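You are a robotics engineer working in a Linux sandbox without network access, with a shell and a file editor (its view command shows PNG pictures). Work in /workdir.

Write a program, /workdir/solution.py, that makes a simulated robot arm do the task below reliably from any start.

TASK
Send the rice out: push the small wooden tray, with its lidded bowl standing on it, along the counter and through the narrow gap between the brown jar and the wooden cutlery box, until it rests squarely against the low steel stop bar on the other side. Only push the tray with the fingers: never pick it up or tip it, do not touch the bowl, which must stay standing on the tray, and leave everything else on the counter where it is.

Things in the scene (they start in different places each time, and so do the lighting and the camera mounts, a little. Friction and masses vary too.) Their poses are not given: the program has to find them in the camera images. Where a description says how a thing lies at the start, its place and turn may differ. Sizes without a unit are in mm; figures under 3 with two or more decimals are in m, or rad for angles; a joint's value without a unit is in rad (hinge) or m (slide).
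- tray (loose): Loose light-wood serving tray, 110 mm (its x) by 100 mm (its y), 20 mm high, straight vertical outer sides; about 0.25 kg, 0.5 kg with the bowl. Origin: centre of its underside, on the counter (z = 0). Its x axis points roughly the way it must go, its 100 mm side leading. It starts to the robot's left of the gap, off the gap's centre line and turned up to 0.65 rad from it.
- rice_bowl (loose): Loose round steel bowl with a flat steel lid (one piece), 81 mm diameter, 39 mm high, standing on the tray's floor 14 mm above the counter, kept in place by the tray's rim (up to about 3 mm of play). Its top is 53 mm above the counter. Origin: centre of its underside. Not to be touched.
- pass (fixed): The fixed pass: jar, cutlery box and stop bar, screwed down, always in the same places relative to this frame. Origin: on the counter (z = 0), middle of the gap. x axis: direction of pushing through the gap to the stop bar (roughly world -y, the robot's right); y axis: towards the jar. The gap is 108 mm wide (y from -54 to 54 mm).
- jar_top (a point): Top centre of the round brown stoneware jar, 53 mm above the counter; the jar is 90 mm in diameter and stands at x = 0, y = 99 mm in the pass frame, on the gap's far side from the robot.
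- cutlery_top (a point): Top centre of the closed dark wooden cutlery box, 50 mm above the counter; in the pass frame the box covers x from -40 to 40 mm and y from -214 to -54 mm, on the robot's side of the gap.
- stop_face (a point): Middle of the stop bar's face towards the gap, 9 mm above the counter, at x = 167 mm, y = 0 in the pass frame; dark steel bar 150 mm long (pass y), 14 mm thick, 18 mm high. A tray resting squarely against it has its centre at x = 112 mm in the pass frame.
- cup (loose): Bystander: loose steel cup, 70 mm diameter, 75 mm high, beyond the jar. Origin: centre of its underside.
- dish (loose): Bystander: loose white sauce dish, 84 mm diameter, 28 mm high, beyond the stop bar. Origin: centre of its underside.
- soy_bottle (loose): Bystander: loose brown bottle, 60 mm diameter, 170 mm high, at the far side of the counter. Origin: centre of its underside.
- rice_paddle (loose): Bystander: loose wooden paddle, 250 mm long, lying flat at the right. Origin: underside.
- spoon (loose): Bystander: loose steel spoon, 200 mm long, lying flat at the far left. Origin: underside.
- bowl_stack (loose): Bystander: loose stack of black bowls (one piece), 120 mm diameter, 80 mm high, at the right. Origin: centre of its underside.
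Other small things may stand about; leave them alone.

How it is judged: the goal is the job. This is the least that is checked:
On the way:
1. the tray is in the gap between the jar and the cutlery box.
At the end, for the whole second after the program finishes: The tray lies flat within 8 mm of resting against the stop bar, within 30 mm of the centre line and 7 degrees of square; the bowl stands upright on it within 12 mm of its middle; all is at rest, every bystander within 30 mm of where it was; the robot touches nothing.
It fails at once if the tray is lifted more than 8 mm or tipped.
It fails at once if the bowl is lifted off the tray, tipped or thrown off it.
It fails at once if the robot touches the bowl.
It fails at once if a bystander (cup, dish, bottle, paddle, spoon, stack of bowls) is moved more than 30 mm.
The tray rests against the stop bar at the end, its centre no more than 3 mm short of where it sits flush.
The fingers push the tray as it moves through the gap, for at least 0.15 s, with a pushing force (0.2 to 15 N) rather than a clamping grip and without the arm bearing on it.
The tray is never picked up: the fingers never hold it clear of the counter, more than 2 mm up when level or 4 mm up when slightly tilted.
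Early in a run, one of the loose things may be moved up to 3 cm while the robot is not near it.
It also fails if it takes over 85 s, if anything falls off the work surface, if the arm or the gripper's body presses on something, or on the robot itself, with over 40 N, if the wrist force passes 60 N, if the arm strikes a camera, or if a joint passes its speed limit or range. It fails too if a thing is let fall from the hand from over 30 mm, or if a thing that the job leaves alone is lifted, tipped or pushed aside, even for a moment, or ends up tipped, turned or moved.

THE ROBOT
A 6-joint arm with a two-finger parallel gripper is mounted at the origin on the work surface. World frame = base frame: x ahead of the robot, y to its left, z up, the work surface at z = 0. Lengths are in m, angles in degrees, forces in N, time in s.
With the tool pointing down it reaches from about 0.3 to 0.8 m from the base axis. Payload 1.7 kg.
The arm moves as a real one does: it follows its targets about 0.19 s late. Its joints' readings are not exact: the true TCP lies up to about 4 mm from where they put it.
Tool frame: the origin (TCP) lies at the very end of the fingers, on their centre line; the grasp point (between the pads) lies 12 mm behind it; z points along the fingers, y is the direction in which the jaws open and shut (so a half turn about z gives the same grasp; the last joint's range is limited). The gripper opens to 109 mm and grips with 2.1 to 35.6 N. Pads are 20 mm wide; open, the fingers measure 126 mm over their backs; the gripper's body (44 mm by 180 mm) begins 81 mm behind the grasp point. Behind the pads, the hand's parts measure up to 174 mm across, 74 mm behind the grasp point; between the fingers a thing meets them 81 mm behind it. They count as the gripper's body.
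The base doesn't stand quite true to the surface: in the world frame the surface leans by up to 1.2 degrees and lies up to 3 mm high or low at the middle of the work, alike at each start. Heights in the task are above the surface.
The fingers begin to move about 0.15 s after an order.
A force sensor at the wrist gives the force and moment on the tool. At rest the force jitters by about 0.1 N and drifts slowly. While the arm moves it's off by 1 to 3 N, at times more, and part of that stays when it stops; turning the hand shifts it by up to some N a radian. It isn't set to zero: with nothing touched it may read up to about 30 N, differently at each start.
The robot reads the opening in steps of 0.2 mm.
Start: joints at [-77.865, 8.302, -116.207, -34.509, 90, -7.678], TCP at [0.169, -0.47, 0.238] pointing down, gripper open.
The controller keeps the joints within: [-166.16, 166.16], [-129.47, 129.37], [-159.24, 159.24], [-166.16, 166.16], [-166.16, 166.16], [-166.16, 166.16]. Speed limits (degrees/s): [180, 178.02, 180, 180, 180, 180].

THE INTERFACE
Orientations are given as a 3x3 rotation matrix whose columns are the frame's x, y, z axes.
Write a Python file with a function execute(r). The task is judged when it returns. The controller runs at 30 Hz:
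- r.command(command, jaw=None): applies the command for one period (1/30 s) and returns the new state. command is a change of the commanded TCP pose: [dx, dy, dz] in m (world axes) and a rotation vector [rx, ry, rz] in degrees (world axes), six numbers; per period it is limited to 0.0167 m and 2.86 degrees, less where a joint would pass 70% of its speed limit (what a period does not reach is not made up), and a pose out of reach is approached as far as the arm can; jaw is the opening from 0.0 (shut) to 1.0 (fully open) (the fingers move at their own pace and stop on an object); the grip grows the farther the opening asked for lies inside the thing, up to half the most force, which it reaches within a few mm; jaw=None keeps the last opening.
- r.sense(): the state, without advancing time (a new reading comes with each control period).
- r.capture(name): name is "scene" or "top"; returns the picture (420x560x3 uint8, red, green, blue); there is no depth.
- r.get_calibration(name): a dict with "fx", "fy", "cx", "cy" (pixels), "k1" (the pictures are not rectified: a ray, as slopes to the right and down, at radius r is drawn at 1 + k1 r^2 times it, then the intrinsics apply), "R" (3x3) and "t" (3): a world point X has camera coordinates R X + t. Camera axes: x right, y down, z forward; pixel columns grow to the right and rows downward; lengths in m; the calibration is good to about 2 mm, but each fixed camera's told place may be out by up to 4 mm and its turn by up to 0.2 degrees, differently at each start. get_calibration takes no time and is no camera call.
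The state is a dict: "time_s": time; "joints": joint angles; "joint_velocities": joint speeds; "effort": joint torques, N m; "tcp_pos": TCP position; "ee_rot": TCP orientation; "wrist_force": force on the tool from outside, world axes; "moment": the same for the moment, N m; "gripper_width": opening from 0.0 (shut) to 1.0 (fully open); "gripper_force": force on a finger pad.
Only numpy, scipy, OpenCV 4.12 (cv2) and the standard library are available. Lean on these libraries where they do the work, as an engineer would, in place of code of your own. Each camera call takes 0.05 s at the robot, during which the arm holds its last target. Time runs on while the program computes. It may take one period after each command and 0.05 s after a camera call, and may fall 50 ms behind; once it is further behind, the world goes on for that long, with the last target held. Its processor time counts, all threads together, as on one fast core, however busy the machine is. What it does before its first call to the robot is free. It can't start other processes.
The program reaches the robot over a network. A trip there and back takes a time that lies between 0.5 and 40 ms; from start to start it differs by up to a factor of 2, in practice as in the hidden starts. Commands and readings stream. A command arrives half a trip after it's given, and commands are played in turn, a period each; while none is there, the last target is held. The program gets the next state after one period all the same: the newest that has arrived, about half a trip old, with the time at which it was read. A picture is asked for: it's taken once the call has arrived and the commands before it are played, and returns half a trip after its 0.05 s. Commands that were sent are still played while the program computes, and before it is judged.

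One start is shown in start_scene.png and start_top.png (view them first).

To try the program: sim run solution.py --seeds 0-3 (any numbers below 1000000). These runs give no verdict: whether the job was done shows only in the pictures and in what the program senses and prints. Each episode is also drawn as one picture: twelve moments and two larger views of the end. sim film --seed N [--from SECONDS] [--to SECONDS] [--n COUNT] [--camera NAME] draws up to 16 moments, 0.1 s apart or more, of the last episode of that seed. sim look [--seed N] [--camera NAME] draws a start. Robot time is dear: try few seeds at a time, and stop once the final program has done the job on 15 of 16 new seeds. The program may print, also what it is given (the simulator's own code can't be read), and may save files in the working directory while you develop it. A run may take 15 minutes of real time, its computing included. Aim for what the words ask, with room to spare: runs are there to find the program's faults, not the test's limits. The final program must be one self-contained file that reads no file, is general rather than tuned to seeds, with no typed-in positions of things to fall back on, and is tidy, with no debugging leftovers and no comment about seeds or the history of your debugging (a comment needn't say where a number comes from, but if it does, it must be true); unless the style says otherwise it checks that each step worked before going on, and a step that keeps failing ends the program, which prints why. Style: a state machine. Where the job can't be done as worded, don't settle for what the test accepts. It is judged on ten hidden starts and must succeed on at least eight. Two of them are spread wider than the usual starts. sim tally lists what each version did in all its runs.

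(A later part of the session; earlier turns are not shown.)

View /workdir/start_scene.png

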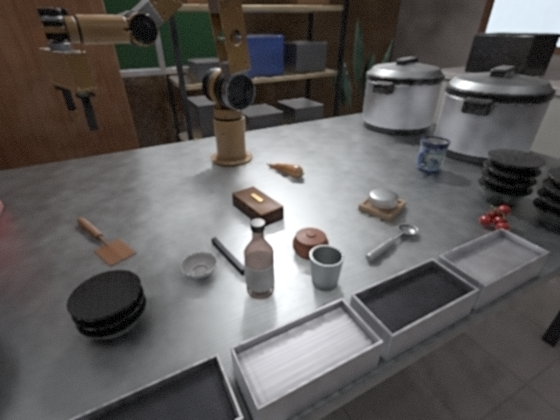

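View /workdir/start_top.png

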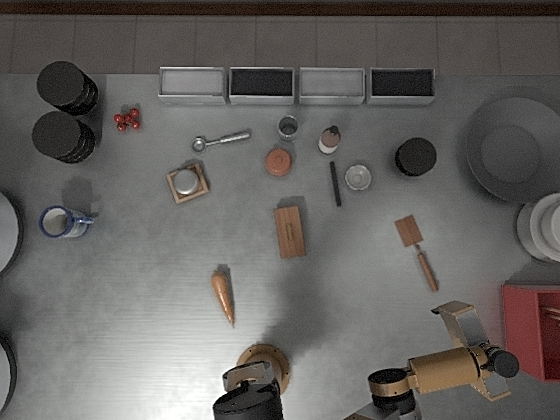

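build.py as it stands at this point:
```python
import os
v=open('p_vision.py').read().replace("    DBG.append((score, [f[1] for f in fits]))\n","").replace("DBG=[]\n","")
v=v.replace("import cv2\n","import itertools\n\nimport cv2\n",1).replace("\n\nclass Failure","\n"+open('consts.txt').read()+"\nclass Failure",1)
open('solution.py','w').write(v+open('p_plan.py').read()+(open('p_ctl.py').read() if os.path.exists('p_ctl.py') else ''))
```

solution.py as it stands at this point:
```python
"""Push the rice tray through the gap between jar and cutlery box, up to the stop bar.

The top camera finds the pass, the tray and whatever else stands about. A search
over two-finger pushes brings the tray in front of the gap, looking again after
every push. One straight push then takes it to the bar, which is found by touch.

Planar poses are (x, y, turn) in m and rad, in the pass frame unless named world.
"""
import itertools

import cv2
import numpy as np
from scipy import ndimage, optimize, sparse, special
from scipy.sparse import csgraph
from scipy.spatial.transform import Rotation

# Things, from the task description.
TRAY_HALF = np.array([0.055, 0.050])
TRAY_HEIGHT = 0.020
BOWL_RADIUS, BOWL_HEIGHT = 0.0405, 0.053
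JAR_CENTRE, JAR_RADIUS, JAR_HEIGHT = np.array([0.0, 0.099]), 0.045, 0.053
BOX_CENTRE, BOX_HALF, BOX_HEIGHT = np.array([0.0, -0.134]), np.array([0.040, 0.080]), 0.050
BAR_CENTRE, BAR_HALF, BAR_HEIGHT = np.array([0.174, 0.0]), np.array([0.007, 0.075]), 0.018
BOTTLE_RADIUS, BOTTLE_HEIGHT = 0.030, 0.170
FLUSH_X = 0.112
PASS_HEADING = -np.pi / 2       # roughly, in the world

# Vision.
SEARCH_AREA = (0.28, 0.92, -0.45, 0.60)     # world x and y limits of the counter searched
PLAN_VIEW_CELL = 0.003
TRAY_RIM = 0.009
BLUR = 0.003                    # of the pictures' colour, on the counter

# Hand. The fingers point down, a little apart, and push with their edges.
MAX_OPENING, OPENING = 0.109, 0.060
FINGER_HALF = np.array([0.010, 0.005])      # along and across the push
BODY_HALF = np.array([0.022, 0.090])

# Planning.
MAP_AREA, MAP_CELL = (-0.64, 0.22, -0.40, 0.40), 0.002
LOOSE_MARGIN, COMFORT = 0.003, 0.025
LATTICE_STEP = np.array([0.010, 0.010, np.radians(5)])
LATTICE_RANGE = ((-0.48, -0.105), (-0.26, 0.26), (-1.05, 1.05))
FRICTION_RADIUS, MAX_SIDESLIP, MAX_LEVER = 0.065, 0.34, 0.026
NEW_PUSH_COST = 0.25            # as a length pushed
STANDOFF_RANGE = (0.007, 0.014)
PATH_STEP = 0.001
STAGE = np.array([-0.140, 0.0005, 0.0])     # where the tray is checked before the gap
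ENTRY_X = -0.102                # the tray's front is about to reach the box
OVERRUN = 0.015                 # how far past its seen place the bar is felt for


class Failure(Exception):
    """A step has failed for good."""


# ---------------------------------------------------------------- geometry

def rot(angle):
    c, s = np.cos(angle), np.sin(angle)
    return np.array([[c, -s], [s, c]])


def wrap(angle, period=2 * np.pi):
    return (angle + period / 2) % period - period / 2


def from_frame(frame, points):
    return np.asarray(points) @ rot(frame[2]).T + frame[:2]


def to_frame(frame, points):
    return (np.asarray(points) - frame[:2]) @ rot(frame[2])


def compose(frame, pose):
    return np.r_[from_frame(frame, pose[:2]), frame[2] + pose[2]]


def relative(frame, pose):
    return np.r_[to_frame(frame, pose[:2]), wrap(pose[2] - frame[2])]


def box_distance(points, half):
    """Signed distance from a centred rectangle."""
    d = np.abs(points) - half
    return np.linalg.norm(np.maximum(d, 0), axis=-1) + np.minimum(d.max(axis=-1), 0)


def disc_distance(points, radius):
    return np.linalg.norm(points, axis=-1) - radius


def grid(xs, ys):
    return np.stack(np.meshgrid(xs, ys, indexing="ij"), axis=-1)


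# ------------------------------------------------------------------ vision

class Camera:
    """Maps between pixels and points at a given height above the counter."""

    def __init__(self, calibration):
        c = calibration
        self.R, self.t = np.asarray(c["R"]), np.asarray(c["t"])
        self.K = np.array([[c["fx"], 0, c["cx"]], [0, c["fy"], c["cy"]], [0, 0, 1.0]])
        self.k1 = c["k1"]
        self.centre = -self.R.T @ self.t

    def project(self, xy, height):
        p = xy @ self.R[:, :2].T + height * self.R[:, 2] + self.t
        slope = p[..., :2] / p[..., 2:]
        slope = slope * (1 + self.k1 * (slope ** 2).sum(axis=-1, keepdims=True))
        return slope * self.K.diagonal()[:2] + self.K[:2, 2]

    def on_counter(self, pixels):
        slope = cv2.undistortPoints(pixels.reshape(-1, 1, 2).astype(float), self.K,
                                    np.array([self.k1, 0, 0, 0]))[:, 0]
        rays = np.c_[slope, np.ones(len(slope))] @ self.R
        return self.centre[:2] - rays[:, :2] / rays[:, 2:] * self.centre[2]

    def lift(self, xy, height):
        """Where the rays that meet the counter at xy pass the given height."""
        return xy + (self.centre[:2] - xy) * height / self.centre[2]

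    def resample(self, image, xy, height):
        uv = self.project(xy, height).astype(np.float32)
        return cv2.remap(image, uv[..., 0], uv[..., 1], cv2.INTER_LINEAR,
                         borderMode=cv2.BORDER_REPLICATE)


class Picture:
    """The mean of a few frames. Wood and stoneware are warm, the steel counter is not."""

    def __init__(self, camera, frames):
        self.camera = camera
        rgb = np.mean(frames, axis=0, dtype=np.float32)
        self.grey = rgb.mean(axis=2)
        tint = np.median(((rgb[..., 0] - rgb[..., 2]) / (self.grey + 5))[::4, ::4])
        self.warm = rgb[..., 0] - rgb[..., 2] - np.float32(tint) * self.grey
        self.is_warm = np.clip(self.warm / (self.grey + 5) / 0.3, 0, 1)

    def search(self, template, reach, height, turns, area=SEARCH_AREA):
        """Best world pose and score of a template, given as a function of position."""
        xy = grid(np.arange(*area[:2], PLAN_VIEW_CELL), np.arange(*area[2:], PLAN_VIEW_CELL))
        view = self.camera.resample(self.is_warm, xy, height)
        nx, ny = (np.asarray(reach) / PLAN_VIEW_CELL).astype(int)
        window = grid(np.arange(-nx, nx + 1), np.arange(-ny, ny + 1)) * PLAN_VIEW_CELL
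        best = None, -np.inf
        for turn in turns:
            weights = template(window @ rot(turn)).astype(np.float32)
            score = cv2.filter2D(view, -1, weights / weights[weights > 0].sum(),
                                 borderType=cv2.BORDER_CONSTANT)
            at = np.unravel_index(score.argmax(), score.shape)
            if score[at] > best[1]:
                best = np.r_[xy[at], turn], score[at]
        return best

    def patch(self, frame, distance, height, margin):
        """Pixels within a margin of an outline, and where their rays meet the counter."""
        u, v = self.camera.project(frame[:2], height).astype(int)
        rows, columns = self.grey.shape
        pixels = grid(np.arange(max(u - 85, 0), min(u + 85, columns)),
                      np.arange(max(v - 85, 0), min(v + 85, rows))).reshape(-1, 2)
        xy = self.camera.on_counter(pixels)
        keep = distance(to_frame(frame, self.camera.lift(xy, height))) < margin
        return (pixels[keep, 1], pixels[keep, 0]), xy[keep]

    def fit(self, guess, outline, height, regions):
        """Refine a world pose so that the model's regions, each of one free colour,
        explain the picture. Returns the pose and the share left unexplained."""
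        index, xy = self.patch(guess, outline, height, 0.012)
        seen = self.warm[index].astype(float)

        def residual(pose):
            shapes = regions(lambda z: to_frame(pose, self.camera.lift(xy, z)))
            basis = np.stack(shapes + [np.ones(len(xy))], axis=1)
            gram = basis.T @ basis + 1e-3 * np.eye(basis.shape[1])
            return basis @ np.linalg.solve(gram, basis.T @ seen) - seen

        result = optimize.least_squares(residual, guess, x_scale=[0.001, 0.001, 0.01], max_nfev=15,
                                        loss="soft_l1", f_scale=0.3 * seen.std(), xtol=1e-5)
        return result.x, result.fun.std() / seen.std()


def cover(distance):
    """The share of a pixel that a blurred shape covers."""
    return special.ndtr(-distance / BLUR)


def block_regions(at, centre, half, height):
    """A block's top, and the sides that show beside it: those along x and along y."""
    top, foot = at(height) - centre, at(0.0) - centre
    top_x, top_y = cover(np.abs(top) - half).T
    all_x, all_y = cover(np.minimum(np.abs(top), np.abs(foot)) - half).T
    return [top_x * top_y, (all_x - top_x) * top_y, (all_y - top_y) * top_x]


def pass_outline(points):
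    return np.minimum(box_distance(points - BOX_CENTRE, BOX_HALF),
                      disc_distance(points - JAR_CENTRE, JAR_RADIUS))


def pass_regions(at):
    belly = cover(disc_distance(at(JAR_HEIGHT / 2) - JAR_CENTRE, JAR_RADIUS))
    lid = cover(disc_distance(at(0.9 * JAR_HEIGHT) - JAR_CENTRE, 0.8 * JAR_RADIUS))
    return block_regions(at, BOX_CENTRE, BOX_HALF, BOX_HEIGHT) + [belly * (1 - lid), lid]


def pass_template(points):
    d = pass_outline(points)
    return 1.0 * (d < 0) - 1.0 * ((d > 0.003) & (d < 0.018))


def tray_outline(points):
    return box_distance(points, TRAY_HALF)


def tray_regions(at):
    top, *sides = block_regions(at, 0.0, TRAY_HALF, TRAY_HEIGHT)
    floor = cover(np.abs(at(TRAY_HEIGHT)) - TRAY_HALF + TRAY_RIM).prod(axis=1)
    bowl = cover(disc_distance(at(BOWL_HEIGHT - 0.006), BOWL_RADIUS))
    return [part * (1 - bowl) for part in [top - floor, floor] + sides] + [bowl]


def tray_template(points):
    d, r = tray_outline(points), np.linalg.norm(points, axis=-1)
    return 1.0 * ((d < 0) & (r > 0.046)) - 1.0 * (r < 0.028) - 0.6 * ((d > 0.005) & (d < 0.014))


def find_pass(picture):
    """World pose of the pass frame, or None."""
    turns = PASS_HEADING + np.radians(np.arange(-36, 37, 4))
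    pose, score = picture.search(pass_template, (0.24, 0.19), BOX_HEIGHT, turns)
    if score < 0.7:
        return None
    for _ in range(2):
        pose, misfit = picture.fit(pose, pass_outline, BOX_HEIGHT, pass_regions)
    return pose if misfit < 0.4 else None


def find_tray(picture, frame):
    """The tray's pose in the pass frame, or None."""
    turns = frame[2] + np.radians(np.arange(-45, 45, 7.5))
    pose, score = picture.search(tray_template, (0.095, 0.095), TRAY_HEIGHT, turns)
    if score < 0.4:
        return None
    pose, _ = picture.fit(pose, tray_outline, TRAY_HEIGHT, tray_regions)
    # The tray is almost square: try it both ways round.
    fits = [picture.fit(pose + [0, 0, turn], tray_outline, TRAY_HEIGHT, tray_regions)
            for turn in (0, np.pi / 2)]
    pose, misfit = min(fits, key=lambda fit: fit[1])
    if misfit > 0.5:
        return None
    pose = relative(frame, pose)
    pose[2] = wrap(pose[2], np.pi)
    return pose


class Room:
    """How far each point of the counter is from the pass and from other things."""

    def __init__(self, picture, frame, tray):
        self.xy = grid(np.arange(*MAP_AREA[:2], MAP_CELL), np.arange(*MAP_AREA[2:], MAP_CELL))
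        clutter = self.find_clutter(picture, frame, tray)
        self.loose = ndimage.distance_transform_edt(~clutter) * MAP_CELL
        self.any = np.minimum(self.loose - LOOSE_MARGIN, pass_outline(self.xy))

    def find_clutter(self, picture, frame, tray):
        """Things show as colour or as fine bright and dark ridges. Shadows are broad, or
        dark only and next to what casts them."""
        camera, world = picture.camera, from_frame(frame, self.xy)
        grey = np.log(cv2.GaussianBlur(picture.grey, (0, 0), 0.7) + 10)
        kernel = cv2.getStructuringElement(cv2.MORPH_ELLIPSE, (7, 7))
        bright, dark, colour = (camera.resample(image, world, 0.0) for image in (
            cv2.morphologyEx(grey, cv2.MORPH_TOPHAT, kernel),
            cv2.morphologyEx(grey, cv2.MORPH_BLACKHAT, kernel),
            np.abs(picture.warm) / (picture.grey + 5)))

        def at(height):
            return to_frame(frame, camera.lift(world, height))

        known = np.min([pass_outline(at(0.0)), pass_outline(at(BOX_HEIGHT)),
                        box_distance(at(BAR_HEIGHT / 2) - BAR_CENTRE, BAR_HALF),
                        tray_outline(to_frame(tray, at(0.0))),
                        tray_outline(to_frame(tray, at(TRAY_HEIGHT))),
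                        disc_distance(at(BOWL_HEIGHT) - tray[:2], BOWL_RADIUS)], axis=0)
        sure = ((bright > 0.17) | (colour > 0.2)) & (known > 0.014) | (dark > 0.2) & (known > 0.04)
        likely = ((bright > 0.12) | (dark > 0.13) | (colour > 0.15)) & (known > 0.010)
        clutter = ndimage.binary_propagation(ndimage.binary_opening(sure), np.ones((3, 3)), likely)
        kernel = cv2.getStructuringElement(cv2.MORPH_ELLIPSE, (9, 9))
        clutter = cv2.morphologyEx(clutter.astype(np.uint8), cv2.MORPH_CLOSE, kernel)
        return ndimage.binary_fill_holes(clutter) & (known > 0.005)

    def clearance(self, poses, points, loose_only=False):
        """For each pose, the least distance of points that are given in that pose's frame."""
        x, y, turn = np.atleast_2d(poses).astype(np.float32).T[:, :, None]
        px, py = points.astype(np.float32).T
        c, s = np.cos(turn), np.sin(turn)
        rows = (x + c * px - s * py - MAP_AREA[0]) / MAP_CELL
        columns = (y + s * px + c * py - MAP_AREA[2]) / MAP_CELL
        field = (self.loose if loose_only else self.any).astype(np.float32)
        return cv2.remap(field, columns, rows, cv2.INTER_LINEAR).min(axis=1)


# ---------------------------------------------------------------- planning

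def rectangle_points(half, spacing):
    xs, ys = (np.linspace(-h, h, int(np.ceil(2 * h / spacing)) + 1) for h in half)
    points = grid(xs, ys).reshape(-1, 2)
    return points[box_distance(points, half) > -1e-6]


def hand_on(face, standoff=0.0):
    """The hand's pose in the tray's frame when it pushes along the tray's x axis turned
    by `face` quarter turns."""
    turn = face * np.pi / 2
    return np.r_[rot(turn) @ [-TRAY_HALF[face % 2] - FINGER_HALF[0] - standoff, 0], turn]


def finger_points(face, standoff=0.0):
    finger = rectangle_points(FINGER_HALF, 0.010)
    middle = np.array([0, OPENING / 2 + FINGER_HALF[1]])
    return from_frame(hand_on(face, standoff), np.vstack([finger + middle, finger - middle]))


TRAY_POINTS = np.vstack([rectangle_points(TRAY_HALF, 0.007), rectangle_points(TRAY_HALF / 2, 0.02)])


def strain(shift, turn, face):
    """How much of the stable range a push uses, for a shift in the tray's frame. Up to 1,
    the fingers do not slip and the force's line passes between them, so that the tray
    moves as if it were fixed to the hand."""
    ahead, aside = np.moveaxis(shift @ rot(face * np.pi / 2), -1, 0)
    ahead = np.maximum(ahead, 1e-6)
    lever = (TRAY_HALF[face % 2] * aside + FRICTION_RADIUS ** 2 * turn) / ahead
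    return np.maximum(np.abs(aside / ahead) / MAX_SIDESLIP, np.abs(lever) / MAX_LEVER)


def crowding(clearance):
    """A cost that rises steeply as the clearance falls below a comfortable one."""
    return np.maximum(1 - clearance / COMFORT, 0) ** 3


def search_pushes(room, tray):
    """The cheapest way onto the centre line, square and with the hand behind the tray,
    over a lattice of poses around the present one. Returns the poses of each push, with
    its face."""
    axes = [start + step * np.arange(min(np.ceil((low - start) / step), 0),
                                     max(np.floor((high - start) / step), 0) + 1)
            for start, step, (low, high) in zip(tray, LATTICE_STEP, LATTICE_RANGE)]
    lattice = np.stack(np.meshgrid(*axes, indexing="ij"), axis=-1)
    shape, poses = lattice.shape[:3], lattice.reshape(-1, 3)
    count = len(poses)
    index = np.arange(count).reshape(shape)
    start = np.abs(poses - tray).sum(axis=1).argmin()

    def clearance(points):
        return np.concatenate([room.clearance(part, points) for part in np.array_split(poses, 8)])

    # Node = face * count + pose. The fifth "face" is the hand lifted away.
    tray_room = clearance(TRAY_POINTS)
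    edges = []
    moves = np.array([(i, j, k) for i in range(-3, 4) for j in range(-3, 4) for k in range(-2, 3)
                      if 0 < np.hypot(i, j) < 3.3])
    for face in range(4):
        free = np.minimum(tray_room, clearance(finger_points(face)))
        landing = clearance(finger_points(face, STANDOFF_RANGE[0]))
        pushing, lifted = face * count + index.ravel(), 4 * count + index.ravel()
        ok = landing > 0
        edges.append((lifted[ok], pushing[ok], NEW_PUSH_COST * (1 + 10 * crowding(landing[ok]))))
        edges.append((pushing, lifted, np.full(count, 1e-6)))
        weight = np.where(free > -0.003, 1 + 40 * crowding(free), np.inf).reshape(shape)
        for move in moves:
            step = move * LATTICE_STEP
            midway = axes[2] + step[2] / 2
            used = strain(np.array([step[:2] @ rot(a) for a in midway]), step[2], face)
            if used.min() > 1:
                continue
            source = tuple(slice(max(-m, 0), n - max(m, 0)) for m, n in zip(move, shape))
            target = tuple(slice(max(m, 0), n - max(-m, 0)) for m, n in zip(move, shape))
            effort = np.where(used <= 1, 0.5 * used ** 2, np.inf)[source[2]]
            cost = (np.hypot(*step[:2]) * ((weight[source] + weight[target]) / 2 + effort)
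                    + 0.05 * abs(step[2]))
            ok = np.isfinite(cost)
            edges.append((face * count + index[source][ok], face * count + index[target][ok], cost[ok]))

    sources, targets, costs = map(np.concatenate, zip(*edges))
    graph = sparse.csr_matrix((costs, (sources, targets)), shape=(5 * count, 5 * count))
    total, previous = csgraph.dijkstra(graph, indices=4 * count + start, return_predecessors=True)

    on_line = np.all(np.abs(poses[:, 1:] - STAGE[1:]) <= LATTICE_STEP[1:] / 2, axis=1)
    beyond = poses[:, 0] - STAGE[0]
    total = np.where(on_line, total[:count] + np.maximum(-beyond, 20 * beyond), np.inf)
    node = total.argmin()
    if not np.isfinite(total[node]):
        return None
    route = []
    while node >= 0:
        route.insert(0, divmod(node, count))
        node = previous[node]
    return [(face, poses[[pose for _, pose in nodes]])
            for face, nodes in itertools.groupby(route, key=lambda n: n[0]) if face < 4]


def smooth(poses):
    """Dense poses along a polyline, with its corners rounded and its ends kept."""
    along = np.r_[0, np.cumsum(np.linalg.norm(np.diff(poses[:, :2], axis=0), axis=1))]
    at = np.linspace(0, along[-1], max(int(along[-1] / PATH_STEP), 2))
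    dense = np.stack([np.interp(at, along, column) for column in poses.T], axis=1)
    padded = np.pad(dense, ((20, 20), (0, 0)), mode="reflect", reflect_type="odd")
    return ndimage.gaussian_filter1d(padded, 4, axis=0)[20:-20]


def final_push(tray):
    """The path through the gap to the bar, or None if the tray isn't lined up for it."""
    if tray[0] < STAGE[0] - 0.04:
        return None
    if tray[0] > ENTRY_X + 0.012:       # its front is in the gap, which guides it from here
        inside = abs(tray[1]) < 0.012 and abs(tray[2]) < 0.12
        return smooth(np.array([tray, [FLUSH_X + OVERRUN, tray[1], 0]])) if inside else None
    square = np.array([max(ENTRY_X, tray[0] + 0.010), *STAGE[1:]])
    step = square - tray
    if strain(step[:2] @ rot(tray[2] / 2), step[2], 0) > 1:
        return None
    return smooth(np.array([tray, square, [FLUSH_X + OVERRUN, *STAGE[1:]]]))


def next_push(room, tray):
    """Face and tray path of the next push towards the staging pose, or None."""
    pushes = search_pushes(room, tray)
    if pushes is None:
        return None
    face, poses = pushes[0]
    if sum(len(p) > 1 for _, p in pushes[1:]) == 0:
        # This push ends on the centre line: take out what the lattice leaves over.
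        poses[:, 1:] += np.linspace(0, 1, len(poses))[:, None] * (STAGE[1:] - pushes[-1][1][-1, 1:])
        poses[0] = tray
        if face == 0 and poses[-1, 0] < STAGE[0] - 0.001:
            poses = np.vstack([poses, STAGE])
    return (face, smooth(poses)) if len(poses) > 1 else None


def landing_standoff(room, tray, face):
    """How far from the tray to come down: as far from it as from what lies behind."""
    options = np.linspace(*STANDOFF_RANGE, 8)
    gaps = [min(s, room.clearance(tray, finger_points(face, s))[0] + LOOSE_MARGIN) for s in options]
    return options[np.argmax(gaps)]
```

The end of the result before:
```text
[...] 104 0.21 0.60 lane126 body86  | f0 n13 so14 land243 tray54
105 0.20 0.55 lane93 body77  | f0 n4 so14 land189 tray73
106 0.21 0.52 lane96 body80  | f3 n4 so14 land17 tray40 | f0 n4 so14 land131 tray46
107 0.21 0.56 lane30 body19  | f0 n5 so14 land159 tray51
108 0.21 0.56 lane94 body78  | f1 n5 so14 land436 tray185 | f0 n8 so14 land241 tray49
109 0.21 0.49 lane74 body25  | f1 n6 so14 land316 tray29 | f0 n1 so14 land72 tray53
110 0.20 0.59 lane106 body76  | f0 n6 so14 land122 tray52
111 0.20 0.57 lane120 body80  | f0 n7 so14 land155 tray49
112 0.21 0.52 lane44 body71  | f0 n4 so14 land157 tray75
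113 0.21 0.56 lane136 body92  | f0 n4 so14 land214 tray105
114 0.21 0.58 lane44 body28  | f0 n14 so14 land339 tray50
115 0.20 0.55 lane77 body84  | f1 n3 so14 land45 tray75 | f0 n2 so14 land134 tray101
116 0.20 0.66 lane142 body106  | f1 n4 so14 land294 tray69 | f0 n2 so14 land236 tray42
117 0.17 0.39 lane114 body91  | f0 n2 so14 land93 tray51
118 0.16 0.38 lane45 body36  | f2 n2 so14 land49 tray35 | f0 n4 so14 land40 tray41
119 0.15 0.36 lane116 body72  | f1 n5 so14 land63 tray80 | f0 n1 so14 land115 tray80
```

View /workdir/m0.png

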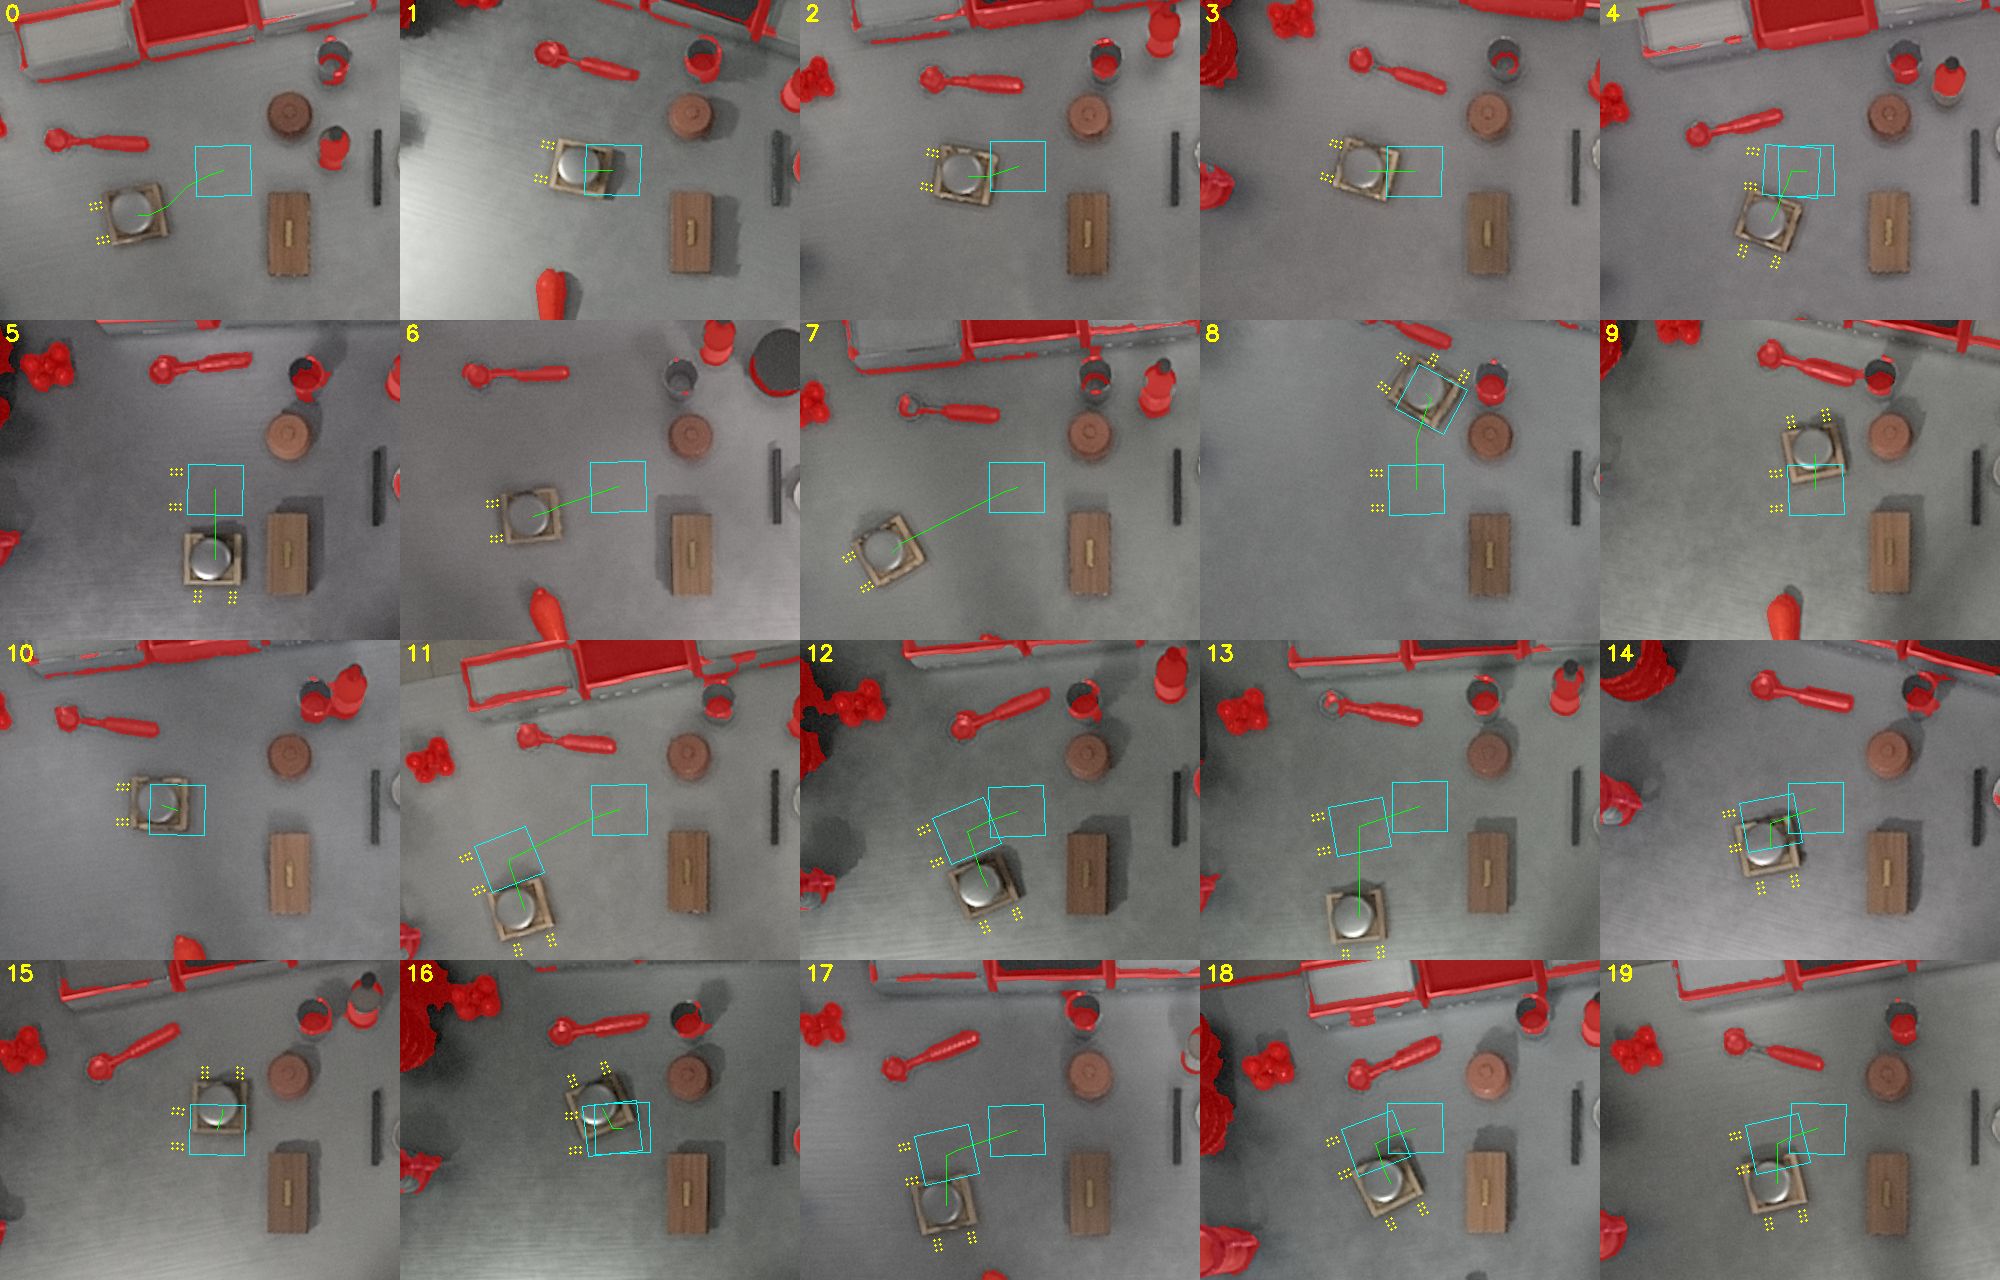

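```bash
cd /workdir; python - <<'E'
import re
v=open('p_vision.py').read()
v=v.replace('''BOTTLE_RADIUS, BOTTLE_HEIGHT = 0.030, 0.170
''','')
v=v.replace('''PASS_HEADING = -np.pi / 2       # roughly, in the world
''','''PASS_HEADING = -np.pi / 2       # roughly, in the world

# The counter's lean in the world frame, measured by touching it at four places.
# Its height is felt anew before every push.
COUNTER_SLOPE = np.array([0.008, 0.012])
WORK_MIDDLE = np.array([0.55, 0.0])
''')
v=v.replace('''        self.R, self.t = np.asarray(c["R"]), np.asarray(c["t"])
''','''        R, t = np.asarray(c["R"]), np.asarray(c["t"])
        self.R = R @ np.array([[1, 0, 0], [0, 1, 0], [*COUNTER_SLOPE, 1]])
        self.t = t - R[:, 2] * (COUNTER_SLOPE @ WORK_MIDDLE)
''').replace("self.centre = -self.R.T @ self.t","self.centre = -np.linalg.solve(self.R, self.t)").replace("rays = np.c_[slope, np.ones(len(slope))] @ self.R","rays = np.linalg.solve(self.R, np.c_[slope, np.ones(len(slope))].T).T")
v=v.replace("turns, area=SEARCH_AREA)","turns)").replace("grid(np.arange(*area[:2], PLAN_VIEW_CELL), np.arange(*area[2:], PLAN_VIEW_CELL))","grid(*(np.arange(*limits, PLAN_VIEW_CELL) for limits in SEARCH_AREA))").replace("(0.28, 0.92, -0.45, 0.60)    ","((0.28, 0.92), (-0.45, 0.52))")
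open('p_vision.py','w').write(v)
p=open('p_plan.py').read()
p=p.replace('''        clutter = self.find_clutter(picture, frame, tray)
        self.loose = ndimage.distance_transform_edt(~clutter) * MAP_CELL
        self.any = np.minimum(self.loose - LOOSE_MARGIN, pass_outline(self.xy))
''','''        self.base = to_frame(frame, [0, 0])
        self.clutter = self.find_clutter(picture, frame, tray)
        loose = ndimage.distance_transform_edt(~self.clutter) * MAP_CELL
        self.distance = np.minimum(loose - LOOSE_MARGIN, pass_outline(self.xy)).astype(np.float32)
''').replace("points, loose_only=False)","points)").replace('''        field = (self.loose if loose_only else self.any).astype(np.float32)
        return cv2.remap(field, columns, rows, cv2.INTER_LINEAR).min(axis=1)
''','''        return cv2.remap(self.distance, columns, rows, cv2.INTER_LINEAR).min(axis=1)

    def in_lane(self):
        """The middle of whatever stands where the tray has to pass, or None."""
        x, y = self.xy[self.clutter].T
        inside = (x > ENTRY_X) & (x < FLUSH_X + TRAY_HALF[0]) & (np.abs(y) < TRAY_HALF[1])
        if inside.sum() * MAP_CELL ** 2 < 0.016 ** 2:
            return None
        return np.array([x[inside].mean(), y[inside].mean()])
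''')
p=p.replace('''        sure = ((bright > 0.17) | (colour > 0.2)) & (known > 0.014) | (dark > 0.2) & (known > 0.04)
        likely = ((bright > 0.12) | (dark > 0.13) | (colour > 0.15)) & (known > 0.010)
''','''        sure = ((bright > 0.15) | (colour > 0.2)) & (known > 0.014) | (dark > 0.15) & (known > 0.04)
        likely = ((bright > 0.09) | (dark > 0.10) | (colour > 0.15)) & (known > 0.010)
''').replace("cv2.MORPH_ELLIPSE, (9, 9)","cv2.MORPH_ELLIPSE, (13, 13)")
p=p.replace('''        pushing, lifted = face''','''        hand = poses[:, :2] + hand_on(face)[0 if face % 2 == 0 else 1] * np.c_[0,0]
        pushing, lifted = face''') if 0 else p
p=p.replace('''        landing = clearance(finger_points(face, STANDOFF_RANGE[0]))
''','''        landing = clearance(finger_points(face, STANDOFF_RANGE[0]))
        reach = np.linalg.norm(hand_path(poses, face, STANDOFF_RANGE[1])[:, :2] - room.base, axis=1)
        free[(reach < REACH[0]) | (reach > REACH[1])] = -np.inf
''').replace('''def finger_points(''','''def hand_path(tray_poses, face, standoff=0.0):
    turn = tray_poses[:, 2] + face * np.pi / 2
    behind = np.linalg.norm(hand_on(face, standoff)[:2])
    return np.c_[tray_poses[:, :2] - behind * np.c_[np.cos(turn), np.sin(turn)], turn]


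def finger_points(''')
p=p.replace('''    total = np.where(on_line, total[:count] + np.maximum(-beyond, 20 * beyond), np.inf)''','''    staged = on_line & (beyond > -0.75 * STAGE_DEPTH)
    total = np.where(staged, total[:count] + np.maximum(-1.5 * beyond, 20 * beyond), np.inf)''')
p=p.replace("STAGE[0] - 0.04:","STAGE[0] - STAGE_DEPTH:").replace('''        if face == 0 and poses[-1, 0] < STAGE[0] - 0.001:
            poses = np.vstack([poses, STAGE])
''','')
open('p_plan.py','w').write(p)
c=open('consts.txt').read()
c=c.replace("BODY_HALF = np.array([0.022, 0.090])\n","REACH = (0.32, 0.80)\n").replace("ENTRY_X","STAGE_DEPTH = 0.045             # how far short of that it may stand\nENTRY_X")
c+='''# Motion.
PERIOD = 1 / 30
VANTAGE = np.array([0.30, 0.40, 0.20])      # the hand is out of the top camera's way here
HOVER_HEIGHT = 0.10
TIP_HEIGHT = 0.006
LEAN = np.radians(18)           # in the gap, keeps the wide gripper body back from tall things
TRAVEL_SPEED, TURN_SPEED, LIFT_SPEED = 0.42, np.radians(75), 0.15
PUSH_SPEED, CAREFUL_SPEED, TOUCH_SPEED = 0.045, 0.014, 0.005
ACCELERATION = 0.15
WRIST_RANGE = np.radians(145)
TOUCH_FORCE, SEAT_FORCE, JAM_FORCE = 2.5, 3.5, 9.0

# Giving up.
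MAX_TRIES, MAX_PUSHES, LAST_START_TIME = 3, 7, 70.0
'''+"\n"
open('consts.txt','w').write(c)
E
cat > p_ctl.py <<'E'


# ------------------------------------------------------------------ motion

def tool_rotation(pose):
    return Rotation.from_euler("ZYX", [pose[3], pose[4], np.pi])


class Arm:
    """Streams tool poses (x, y, z, yaw, lean) in the world, the fingers pointing down."""

    def __init__(self, robot):
        self.robot = robot
        self.state = robot.sense()
        self.target = self.measured()

    def measured(self):
        yaw, lean, _ = Rotation.from_matrix(self.state["ee_rot"]).as_euler("ZYX")
        return np.r_[self.state["tcp_pos"], yaw, lean]

    def step(self, pose):
        turn = (tool_rotation(pose) * tool_rotation(self.target).inv()).as_rotvec(degrees=True)
        self.state = self.robot.command([*(pose - self.target)[:3], *turn], OPENING / MAX_OPENING)
        self.target = np.array(pose)
        return np.asarray(self.state["wrist_force"])

    def rest(self, seconds):
        """Hold still, and return the force read at the end."""
        forces = [self.step(self.target) for _ in range(round(seconds / PERIOD))]
        return np.mean(forces[-3:], axis=0)

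    def travel(self, goal, speed=TRAVEL_SPEED):
        """A smooth move through free space, swinging round the base."""
        ends = np.array([[np.hypot(*p[:2]), np.arctan2(p[1], p[0]), *p[2:]]
                         for p in (self.target, goal)])
        change = ends[1] - ends[0]
        length = np.linalg.norm(change[:3] * [1, ends[:, 0].max(), 1])
        duration = max(np.pi / 2 * max(length / speed, np.linalg.norm(change[3:]) / TURN_SPEED), 0.35)
        for phase in np.linspace(0, np.pi, int(duration / PERIOD) + 2)[1:]:
            radius, azimuth, *rest = ends[0] + change * (1 - np.cos(phase)) / 2
            self.step(np.r_[radius * np.cos(azimuth), radius * np.sin(azimuth), rest])

    def arrive(self, goal):
        """Travel to a pose and check that the arm got there."""
        for _ in range(MAX_TRIES):
            self.travel(goal)
            self.rest(0.4)
            error = self.measured() - goal
            error[3] = wrap(error[3])
            if np.linalg.norm(error[:3]) < 0.005 and np.abs(error[3:]).max() < 0.02:
                return
            self.target = goal + error
        raise Failure("the arm does not reach the pose asked of it")

    def follow(self, path, speeds, stop):
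        """Move along dense poses at up to the given speeds. When stop(force, index) says so,
        pull back at once to just before where the hand is, and return that place's index.
        Returns None at the path's end."""
        lengths = np.linalg.norm(np.diff(path[:, :3], axis=0), axis=1)
        along = np.r_[0, np.cumsum(lengths)]
        limits = np.r_[TOUCH_SPEED, np.broadcast_to(speeds, len(path))[1:-1], TOUCH_SPEED]
        speeds = np.sqrt((limits ** 2 + 2 * ACCELERATION * np.abs(along[:, None] - along)).min(axis=1))
        times = np.r_[0, np.cumsum(2 * lengths / (speeds[1:] + speeds[:-1]))]
        for now in np.arange(PERIOD, times[-1] + 0.35, PERIOD):
            force = self.step(np.array([np.interp(now, times, column) for column in path.T]))
            index = np.linalg.norm(path[:, :3] - self.state["tcp_pos"], axis=1).argmin()
            if stop(force, index):
                self.step(path[np.searchsorted(along, along[index] - 0.002)])
                return index
        return None


def line(start, end):
    count = int(np.linalg.norm((end - start)[:3]) / (PATH_STEP / 2)) + 3
    return np.linspace(start, end, count)


# ----------------------------------------------------------- state machine

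class Job:
    """Each state is a method that returns the next one."""

    def __init__(self, robot):
        self.robot, self.arm = robot, Arm(robot)
        self.cameras = {name: Camera(robot.get_calibration(name)) for name in ("top", "scene")}
        self.failures = collections.Counter()
        self.frame = self.tray = self.room = self.side_view = None
        self.face = self.path = self.tool_path = self.standoff = None
        self.final = self.seated = False
        self.expected = None            # where the last push should have left the tray
        self.offset = np.zeros(2)       # the arm's coordinates less the camera's, in the world
        self.felt_height = None         # of the counter, carried over to WORK_MIDDLE
        self.pushes = 0

    def run(self):
        state = self.survey
        try:
            while state is not None:
                state = state()
        except Failure as failure:
            print(f"Stopped in state '{state.__name__}': {failure}")

    # Helpers.

    def failed(self, reason):
        """Count a setback, and end the job if it keeps coming."""
        self.failures[reason] += 1
        if self.failures[reason] >= MAX_TRIES:
            raise Failure(f"{reason} ({MAX_TRIES} times)")
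        print(f"Trying again: {reason}")

    def picture(self, name, frames):
        return Picture(self.cameras[name], [self.robot.capture(name) for _ in range(frames)])

    def view_from_side(self):
        """The tray's place as the scene camera sees it, below a hovering hand."""
        span = np.arange(-0.075, 0.075, PLAN_VIEW_CELL)
        xy = from_frame(compose(self.frame, self.tray), grid(span, span))
        picture = self.picture("scene", 1)
        return picture.camera.resample(picture.is_warm, xy, TRAY_HEIGHT / 2).ravel()

    def counter_height(self, xy):
        return (xy - WORK_MIDDLE) @ COUNTER_SLOPE + (self.felt_height or 0.0)

    def above(self, pose, height):
        return np.r_[pose[:2], self.counter_height(pose[:2]) + height, pose[3:]]

    def make_tool_path(self):
        """Tool poses from the landing place to the end of the push, height still open.
        Of the two ways round, the hand takes the nearer that the wrist allows."""
        landing = hand_path(self.path[:1], self.face, self.standoff)[0]
        pushing = hand_path(self.path, self.face)
        hand = np.vstack([np.linspace(landing, pushing[0], int(self.standoff / PATH_STEP), False), pushing])
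        xy = from_frame(self.frame, hand[:, :2]) + self.offset
        yaw, azimuth = hand[:, 2] + self.frame[2], np.arctan2(xy[:, 1], xy[:, 0])
        flips = min(range(-2, 3), key=lambda n: (np.abs(azimuth - yaw - n * np.pi).max() > WRIST_RANGE,
                                                 abs(yaw[0] + n * np.pi - self.arm.target[3])))
        lean = (LEAN if flips % 2 else -LEAN) * self.final
        return np.c_[xy, np.zeros(len(xy)), yaw + flips * np.pi, np.full(len(xy), lean)]

    def tray_x_along_tool_path(self):
        return np.r_[np.full(len(self.tool_path) - len(self.path), self.path[0, 0]), self.path[:, 0]]

    # States.

    def survey(self):
        """Find the pass, which is fixed, while the arm is still far from it."""
        self.frame = find_pass(self.picture("top", 4))
        if self.frame is None:
            self.failed("the jar and the cutlery box are not found")
            return self.survey
        return self.stand_clear

    def stand_clear(self):
        azimuth = np.arctan2(VANTAGE[1], VANTAGE[0])
        yaw = np.clip(self.arm.target[3], azimuth - WRIST_RANGE, azimuth + WRIST_RANGE)
        self.arm.travel(np.r_[VANTAGE, yaw, 0.0])
        self.arm.rest(0.2)
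        return self.look

    def look(self):
        picture = self.picture("top", 3)
        self.tray = find_tray(picture, self.frame)
        if self.tray is None:
            self.failed("the tray is not found")
            return self.look
        if self.seated:
            return self.verify
        self.side_view = self.view_from_side()
        self.room = Room(picture, self.frame, self.tray)
        if self.expected is not None:
            # A push that went too far or fell short shows how arm and camera disagree.
            direction = rot(self.tray[2] + self.face * np.pi / 2)[:, 0]
            excess = (self.tray - self.expected)[:2] @ direction
            if abs(excess) < 0.012:
                self.offset -= excess * rot(self.frame[2]) @ direction
            self.expected = None
        return self.plan

    def plan(self):
        blocker = self.room.in_lane()
        if blocker is not None:
            self.failed("the job can't be done as worded: a thing that must be left alone stands "
                        "in the tray's way through the gap to the stop bar")
            return self.look
        if self.pushes >= MAX_PUSHES or self.robot.sense()["time_s"] > LAST_START_TIME:
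            raise Failure(f"the tray is not at the stop bar after {self.pushes} pushes")
        self.face, self.path = 0, final_push(self.tray)
        self.final = self.path is not None
        if not self.final:
            push = next_push(self.room, self.tray)
            if push is None:
                self.failed("no clear way is found to line the tray up with the gap")
                return self.look
            self.face, self.path = push
        self.standoff = landing_standoff(self.room, self.tray, self.face)
        self.tool_path = self.make_tool_path()
        return self.hover

    def hover(self):
        """Go above the landing place, and check that the tray is still where it was seen."""
        self.arm.arrive(self.above(self.tool_path[0], HOVER_HEIGHT))
        likeness = np.corrcoef(self.side_view, self.view_from_side())[0, 1]
        if likeness < 0.9:
            self.failed("the tray has moved since it was seen")
            return self.stand_clear
        return self.land

    def land(self):
        """Lower the fingers beside the tray until they touch the counter."""
        arm, place = self.arm, self.tool_path[0]
        doubt = 0.008 if self.felt_height is None else 0.003
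        tip_drop = FINGER_HALF[0] * abs(np.sin(place[4]))
        arm.travel(self.above(place, tip_drop + TRAY_HEIGHT + doubt + 0.003), LIFT_SPEED)
        zero = arm.rest(0.4)
        path = line(arm.target, self.above(place, tip_drop - doubt - 0.005))
        heights = path[:, 2] - self.counter_height(place[:2]) - tip_drop
        index = arm.follow(path, np.where(heights > doubt - 0.001, CAREFUL_SPEED, TOUCH_SPEED),
                           lambda force, _: force[2] - zero[2] > TOUCH_FORCE)
        if index is None or heights[index] > doubt + 0.004:
            arm.travel(self.above(place, HOVER_HEIGHT), LIFT_SPEED)
            self.failed("the fingers did not come down on the counter")
            if index is not None:
                self.offset -= 0.004 * rot(self.frame[2] + self.tray[2] + self.face * np.pi / 2)[:, 0]
            return self.stand_clear
        self.felt_height = (self.felt_height or 0.0) + heights[index]
        self.tool_path[:, 2] = self.counter_height(self.tool_path[:, :2]) + TIP_HEIGHT + tip_drop / 2
        arm.travel(self.tool_path[0], LIFT_SPEED)
        self.pushes += 1
        return self.push_through if self.final else self.push

    def push(self):
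        """One push towards the staging pose."""
        zero = self.arm.rest(0.3)
        run_up = len(self.tool_path) - len(self.path)
        clearance = np.r_[np.zeros(run_up), self.room.clearance(self.path, TRAY_POINTS)]
        speeds = np.where(clearance > 0.012, PUSH_SPEED, CAREFUL_SPEED)
        speeds[:run_up + 4] = CAREFUL_SPEED
        index = self.arm.follow(self.tool_path, speeds,
                                lambda force, _: np.linalg.norm(force - zero) > JAM_FORCE)
        if index is not None:
            return self.jammed
        self.expected = self.path[-1]
        return self.withdraw

    def push_through(self):
        """Through the gap, slowly where a corner could catch, until the bar is felt."""
        zero = self.arm.rest(0.3)
        x = self.tray_x_along_tool_path()
        ahead = rot(self.frame[2])[:, 0]
        near_bar = x > FLUSH_X - 0.009
        speeds = np.where((x < self.tray[0] + 0.004) | ((x > ENTRY_X) & (x < -0.052)), CAREFUL_SPEED, PUSH_SPEED)
        speeds[near_bar] = TOUCH_SPEED
        sliding = collections.deque([0.0], maxlen=20)

        def stop(force, index):
            resistance = (zero - force) @ ahead
            sliding.append(resistance)
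            felt = near_bar[index] and resistance > np.median(sliding) + SEAT_FORCE
            return felt or np.linalg.norm(force - zero) > JAM_FORCE

        index = self.arm.follow(self.tool_path, speeds, stop)
        if index is not None and x[index] < FLUSH_X - OVERRUN:
            return self.jammed
        self.seated = index is not None
        return self.withdraw

    def jammed(self):
        self.withdraw()
        self.failed("the tray has caught on something")
        return self.stand_clear

    def withdraw(self):
        """Back away from the tray, then rise."""
        heading = self.frame[2] + self.path[-1, 2] + self.face * np.pi / 2
        away = self.arm.target.copy()
        yaw = heading + wrap(away[3] - heading, np.pi)
        away[:2] -= 0.006 * rot(yaw)[:, 0]
        self.arm.travel(away, PUSH_SPEED)
        self.arm.rest(0.15)
        self.arm.travel(self.above(away, HOVER_HEIGHT), LIFT_SPEED)
        return self.stand_clear

    def verify(self):
        short, aside, turn = FLUSH_X - self.tray[0], self.tray[1], np.degrees(self.tray[2])
        if short < 0.0025 and abs(aside) < 0.015 and abs(turn) < 3:
            print(f"Done: the stop bar was felt, and the tray is seen {1000 * short:.1f} mm short of "
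                  f"it, {1000 * aside:.1f} mm off the centre line and turned {turn:.1f} degrees.")
            return None
        self.failed("the tray does not rest squarely against the stop bar")
        self.seated = False
        return self.look


def execute(r):
    cv2.setNumThreads(1)
    Job(r).run()
E
sed -i 's/"import itertools/"import collections\\nimport itertools/' build.py
cat > dbg.txt <<'E'


import pickle,time as _t
def execute(r):
    cv2.setNumThreads(1)
    np.set_printoptions(precision=1,suppress=True,linewidth=200)
    J=Job(r); log=[]; ims=[]; cur=['']; S=np.array([1e3,1e3,57.3])
    st=J.arm.step
    def step(p):
        f=st(p); s=J.arm.state; log.append((cur[0],s['time_s'],*p,*s['tcp_pos'],*f,*s['joints'])); return f
    J.arm.step=step
    pic=J.picture
    def picture(n,k):
        fr=[r.capture(n) for _ in range(k)]; ims.append((n,cur[0],r.sense()['time_s'],fr)); return Picture(J.cameras[n],fr)
    J.picture=picture
    vs=J.view_from_side
    def v():
        x=vs()
        if cur[0]=='hover': print('   like %.3f'%np.corrcoef(x,J.side_view)[0,1])
        return x
    J.view_from_side=v
    state=J.survey
    try:
        while state:
            cur[0]=n=state.__name__; e=J.expected; k=len(log); state=state(); t='%.1f %s'%(r.sense()['time_s'],n)
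            if n=='look' and J.tray is not None: print(t,J.tray*S,'err',None if e is None else (J.tray-e)*S,'off',J.offset*1e3)
            if n=='plan' and J.path is not None: print(t,'face',J.face,'final',J.final,J.path[-1]*S,'so %.0f'%(J.standoff*1e3))
            if n in('land','push','push_through'):
                F=np.array([l[10:13] for l in log[k:]]); F=np.linalg.norm(F-F[min(8,len(F)-1)],axis=1)
                print(t,'h %.1f'%(1e3*(J.felt_height or 0)) if n=='land' else '','F med %.1f max %.1f'%(np.median(F),F.max()), 'x %.1f'%(1e3*(to_frame(J.frame,J.arm.state['tcp_pos'][:2]-J.offset)[0]+.065)) if n=='push_through' else '')
    except Failure as f: print('FAIL',f)
    pickle.dump((log,ims,J.frame,{n:r.get_calibration(n) for n in('top','scene')}),open('data/r_%d.pkl'%round(J.frame[0]*1e6),'wb')); print('r_%d'%round(J.frame[0]*1e6),J.frame*S)
E
echo "open('dbg.py','w').write(open('solution.py').read()+open('dbg.txt').read())" >> build.py; python build.py; sim run dbg.py --seeds 1-3
```

```text
seed 1: stopped at 25.37 s: the program stopped with an error, or used up its computing time (25.37 s, 0.97 s of it while the program computed)
  peaks (forces smoothed over 0.04 s; joint_speed as a share of its limit): {'wrist_N': 11.48, 'joint_speed': 0.27}
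  printed:
    Traceback (most recent call last):
      File "/workdir/dbg.py", line 808, in execute
        cur[0]=n=state.__name__; e=J.expected; k=len(log); state=state(); t='%.1f %s'%(r.sense()['time_s'],n)
                                                                 ~~~~~^^
      File "/workdir/dbg.py", line 748, in push_through
        index = self.arm.follow(self.tool_path, speeds, stop)
      File "/workdir/dbg.py", line 553, in follow
        if stop(force, index):
           ~~~~^^^^^^^^^^^^^^
      File "/workdir/dbg.py", line 743, in stop
        resistance = (zero - force) @ ahead
                     ~~~~~~~~~~~~~~~^~~~~~~
    ValueError: matmul: Input operand 1 has a mismatch in its core dimension 0, with gufunc signature (n?,k),(k,m?)->(n?,m?) (size 2 is different from 3)
    5.1 look [-219.6   -1.8  -11.5] err None off [0. 0.]
    5.5 plan face 0 final False [-149.6    0.5    0. ] so 14
       like 0.999
    11.9 land h 1.2 F med 0.7 max 12.5 
    15.4 push  F med 0.5 max 2.8 
    19.0 look [-158.2    2.2    0.8] err [-8.6  1.7  0.8] off [ 2.7 -8.2]
    19.0 plan face 0 final True [127.    0.5   0. ] so 14
       like 0.996
    25.0 land h 0.6 F med 0.7 max 8.5 
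seed 2: stopped at 27.02 s: the program stopped with an error, or used up its computing time (27.02 s, 1.0 s of it while the program computed)
  peaks (forces smoothed over 0.04 s; joint_speed as a share of its limit): {'wrist_N': 11.17, 'joint_speed': 0.27}
  printed:
    Traceback (most recent call last):
      File "/workdir/dbg.py", line 808, in execute
        cur[0]=n=state.__name__; e=J.expected; k=len(log); state=state(); t='%.1f %s'%(r.sense()['time_s'],n)
                                                                 ~~~~~^^
      File "/workdir/dbg.py", line 748, in push_through
        index = self.arm.follow(self.tool_path, speeds, stop)
      File "/workdir/dbg.py", line 553, in follow
        if stop(force, index):
           ~~~~^^^^^^^^^^^^^^
      File "/workdir/dbg.py", line 743, in stop
        resistance = (zero - force) @ ahead
                     ~~~~~~~~~~~~~~~^~~~~~~
    ValueError: matmul: Input operand 1 has a mismatch in its core dimension 0, with gufunc signature (n?,k),(k,m?)->(n?,m?) (size 2 is different from 3)
    5.2 look [-247.1  -17.4   -9.9] err None off [0. 0.]
    5.6 plan face 0 final False [-147.1    0.5    0. ] so 14
       like 0.997
    12.3 land h 0.7 F med 0.6 max 10.9 
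    16.6 push  F med 1.5 max 2.3 
    20.5 look [-151.2    2.8    1.3] err [-4.1  2.3  1.3] off [-0.6 -4. ]
    20.5 plan face 0 final True [127.    0.5   0. ] so 14
       like 0.998
    26.7 land h 0.9 F med 0.5 max 7.7 
seed 3: stopped at 25.99 s: the program stopped with an error, or used up its computing time (25.99 s, 0.88 s of it while the program computed)
  peaks (forces smoothed over 0.04 s; joint_speed as a share of its limit): {'wrist_N': 11.4, 'joint_speed': 0.27}
  printed:
    Traceback (most recent call last):
      File "/workdir/dbg.py", line 808, in execute
        cur[0]=n=state.__name__; e=J.expected; k=len(log); state=state(); t='%.1f %s'%(r.sense()['time_s'],n)
                                                                 ~~~~~^^
      File "/workdir/dbg.py", line 748, in push_through
        index = self.arm.follow(self.tool_path, speeds, stop)
      File "/workdir/dbg.py", line 553, in follow
        if stop(force, index):
           ~~~~^^^^^^^^^^^^^^
      File "/workdir/dbg.py", line 743, in stop
        resistance = (zero - force) @ ahead
                     ~~~~~~~~~~~~~~~^~~~~~~
    ValueError: matmul: Input operand 1 has a mismatch in its core dimension 0, with gufunc signature (n?,k),(k,m?)->(n?,m?) (size 2 is different from 3)
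    5.1 look [-247.2   -5.4  -15.7] err None off [0. 0.]
    5.4 plan face 0 final False [-137.2    0.5    0. ] so 14
       like 0.999
    11.8 land h 0.7 F med 0.2 max 12.0 
    16.6 push  F med 1.4 max 2.8 
    19.9 look [-137.     0.8    0.6] err [0.2 0.3 0.6] off [-0.   0.2]
    19.9 plan face 0 final True [127.    0.5   0. ] so 14
       like 0.999
    25.7 land h 0.9 F med 0.3 max 7.6 
seed 1 drawn, picture: /workdir/pics/film_6_1.png
seed 2 drawn, picture: /workdir/pics/film_6_2.png
seed 3 drawn, picture: /workdir/pics/film_6_3.png
3 run
```

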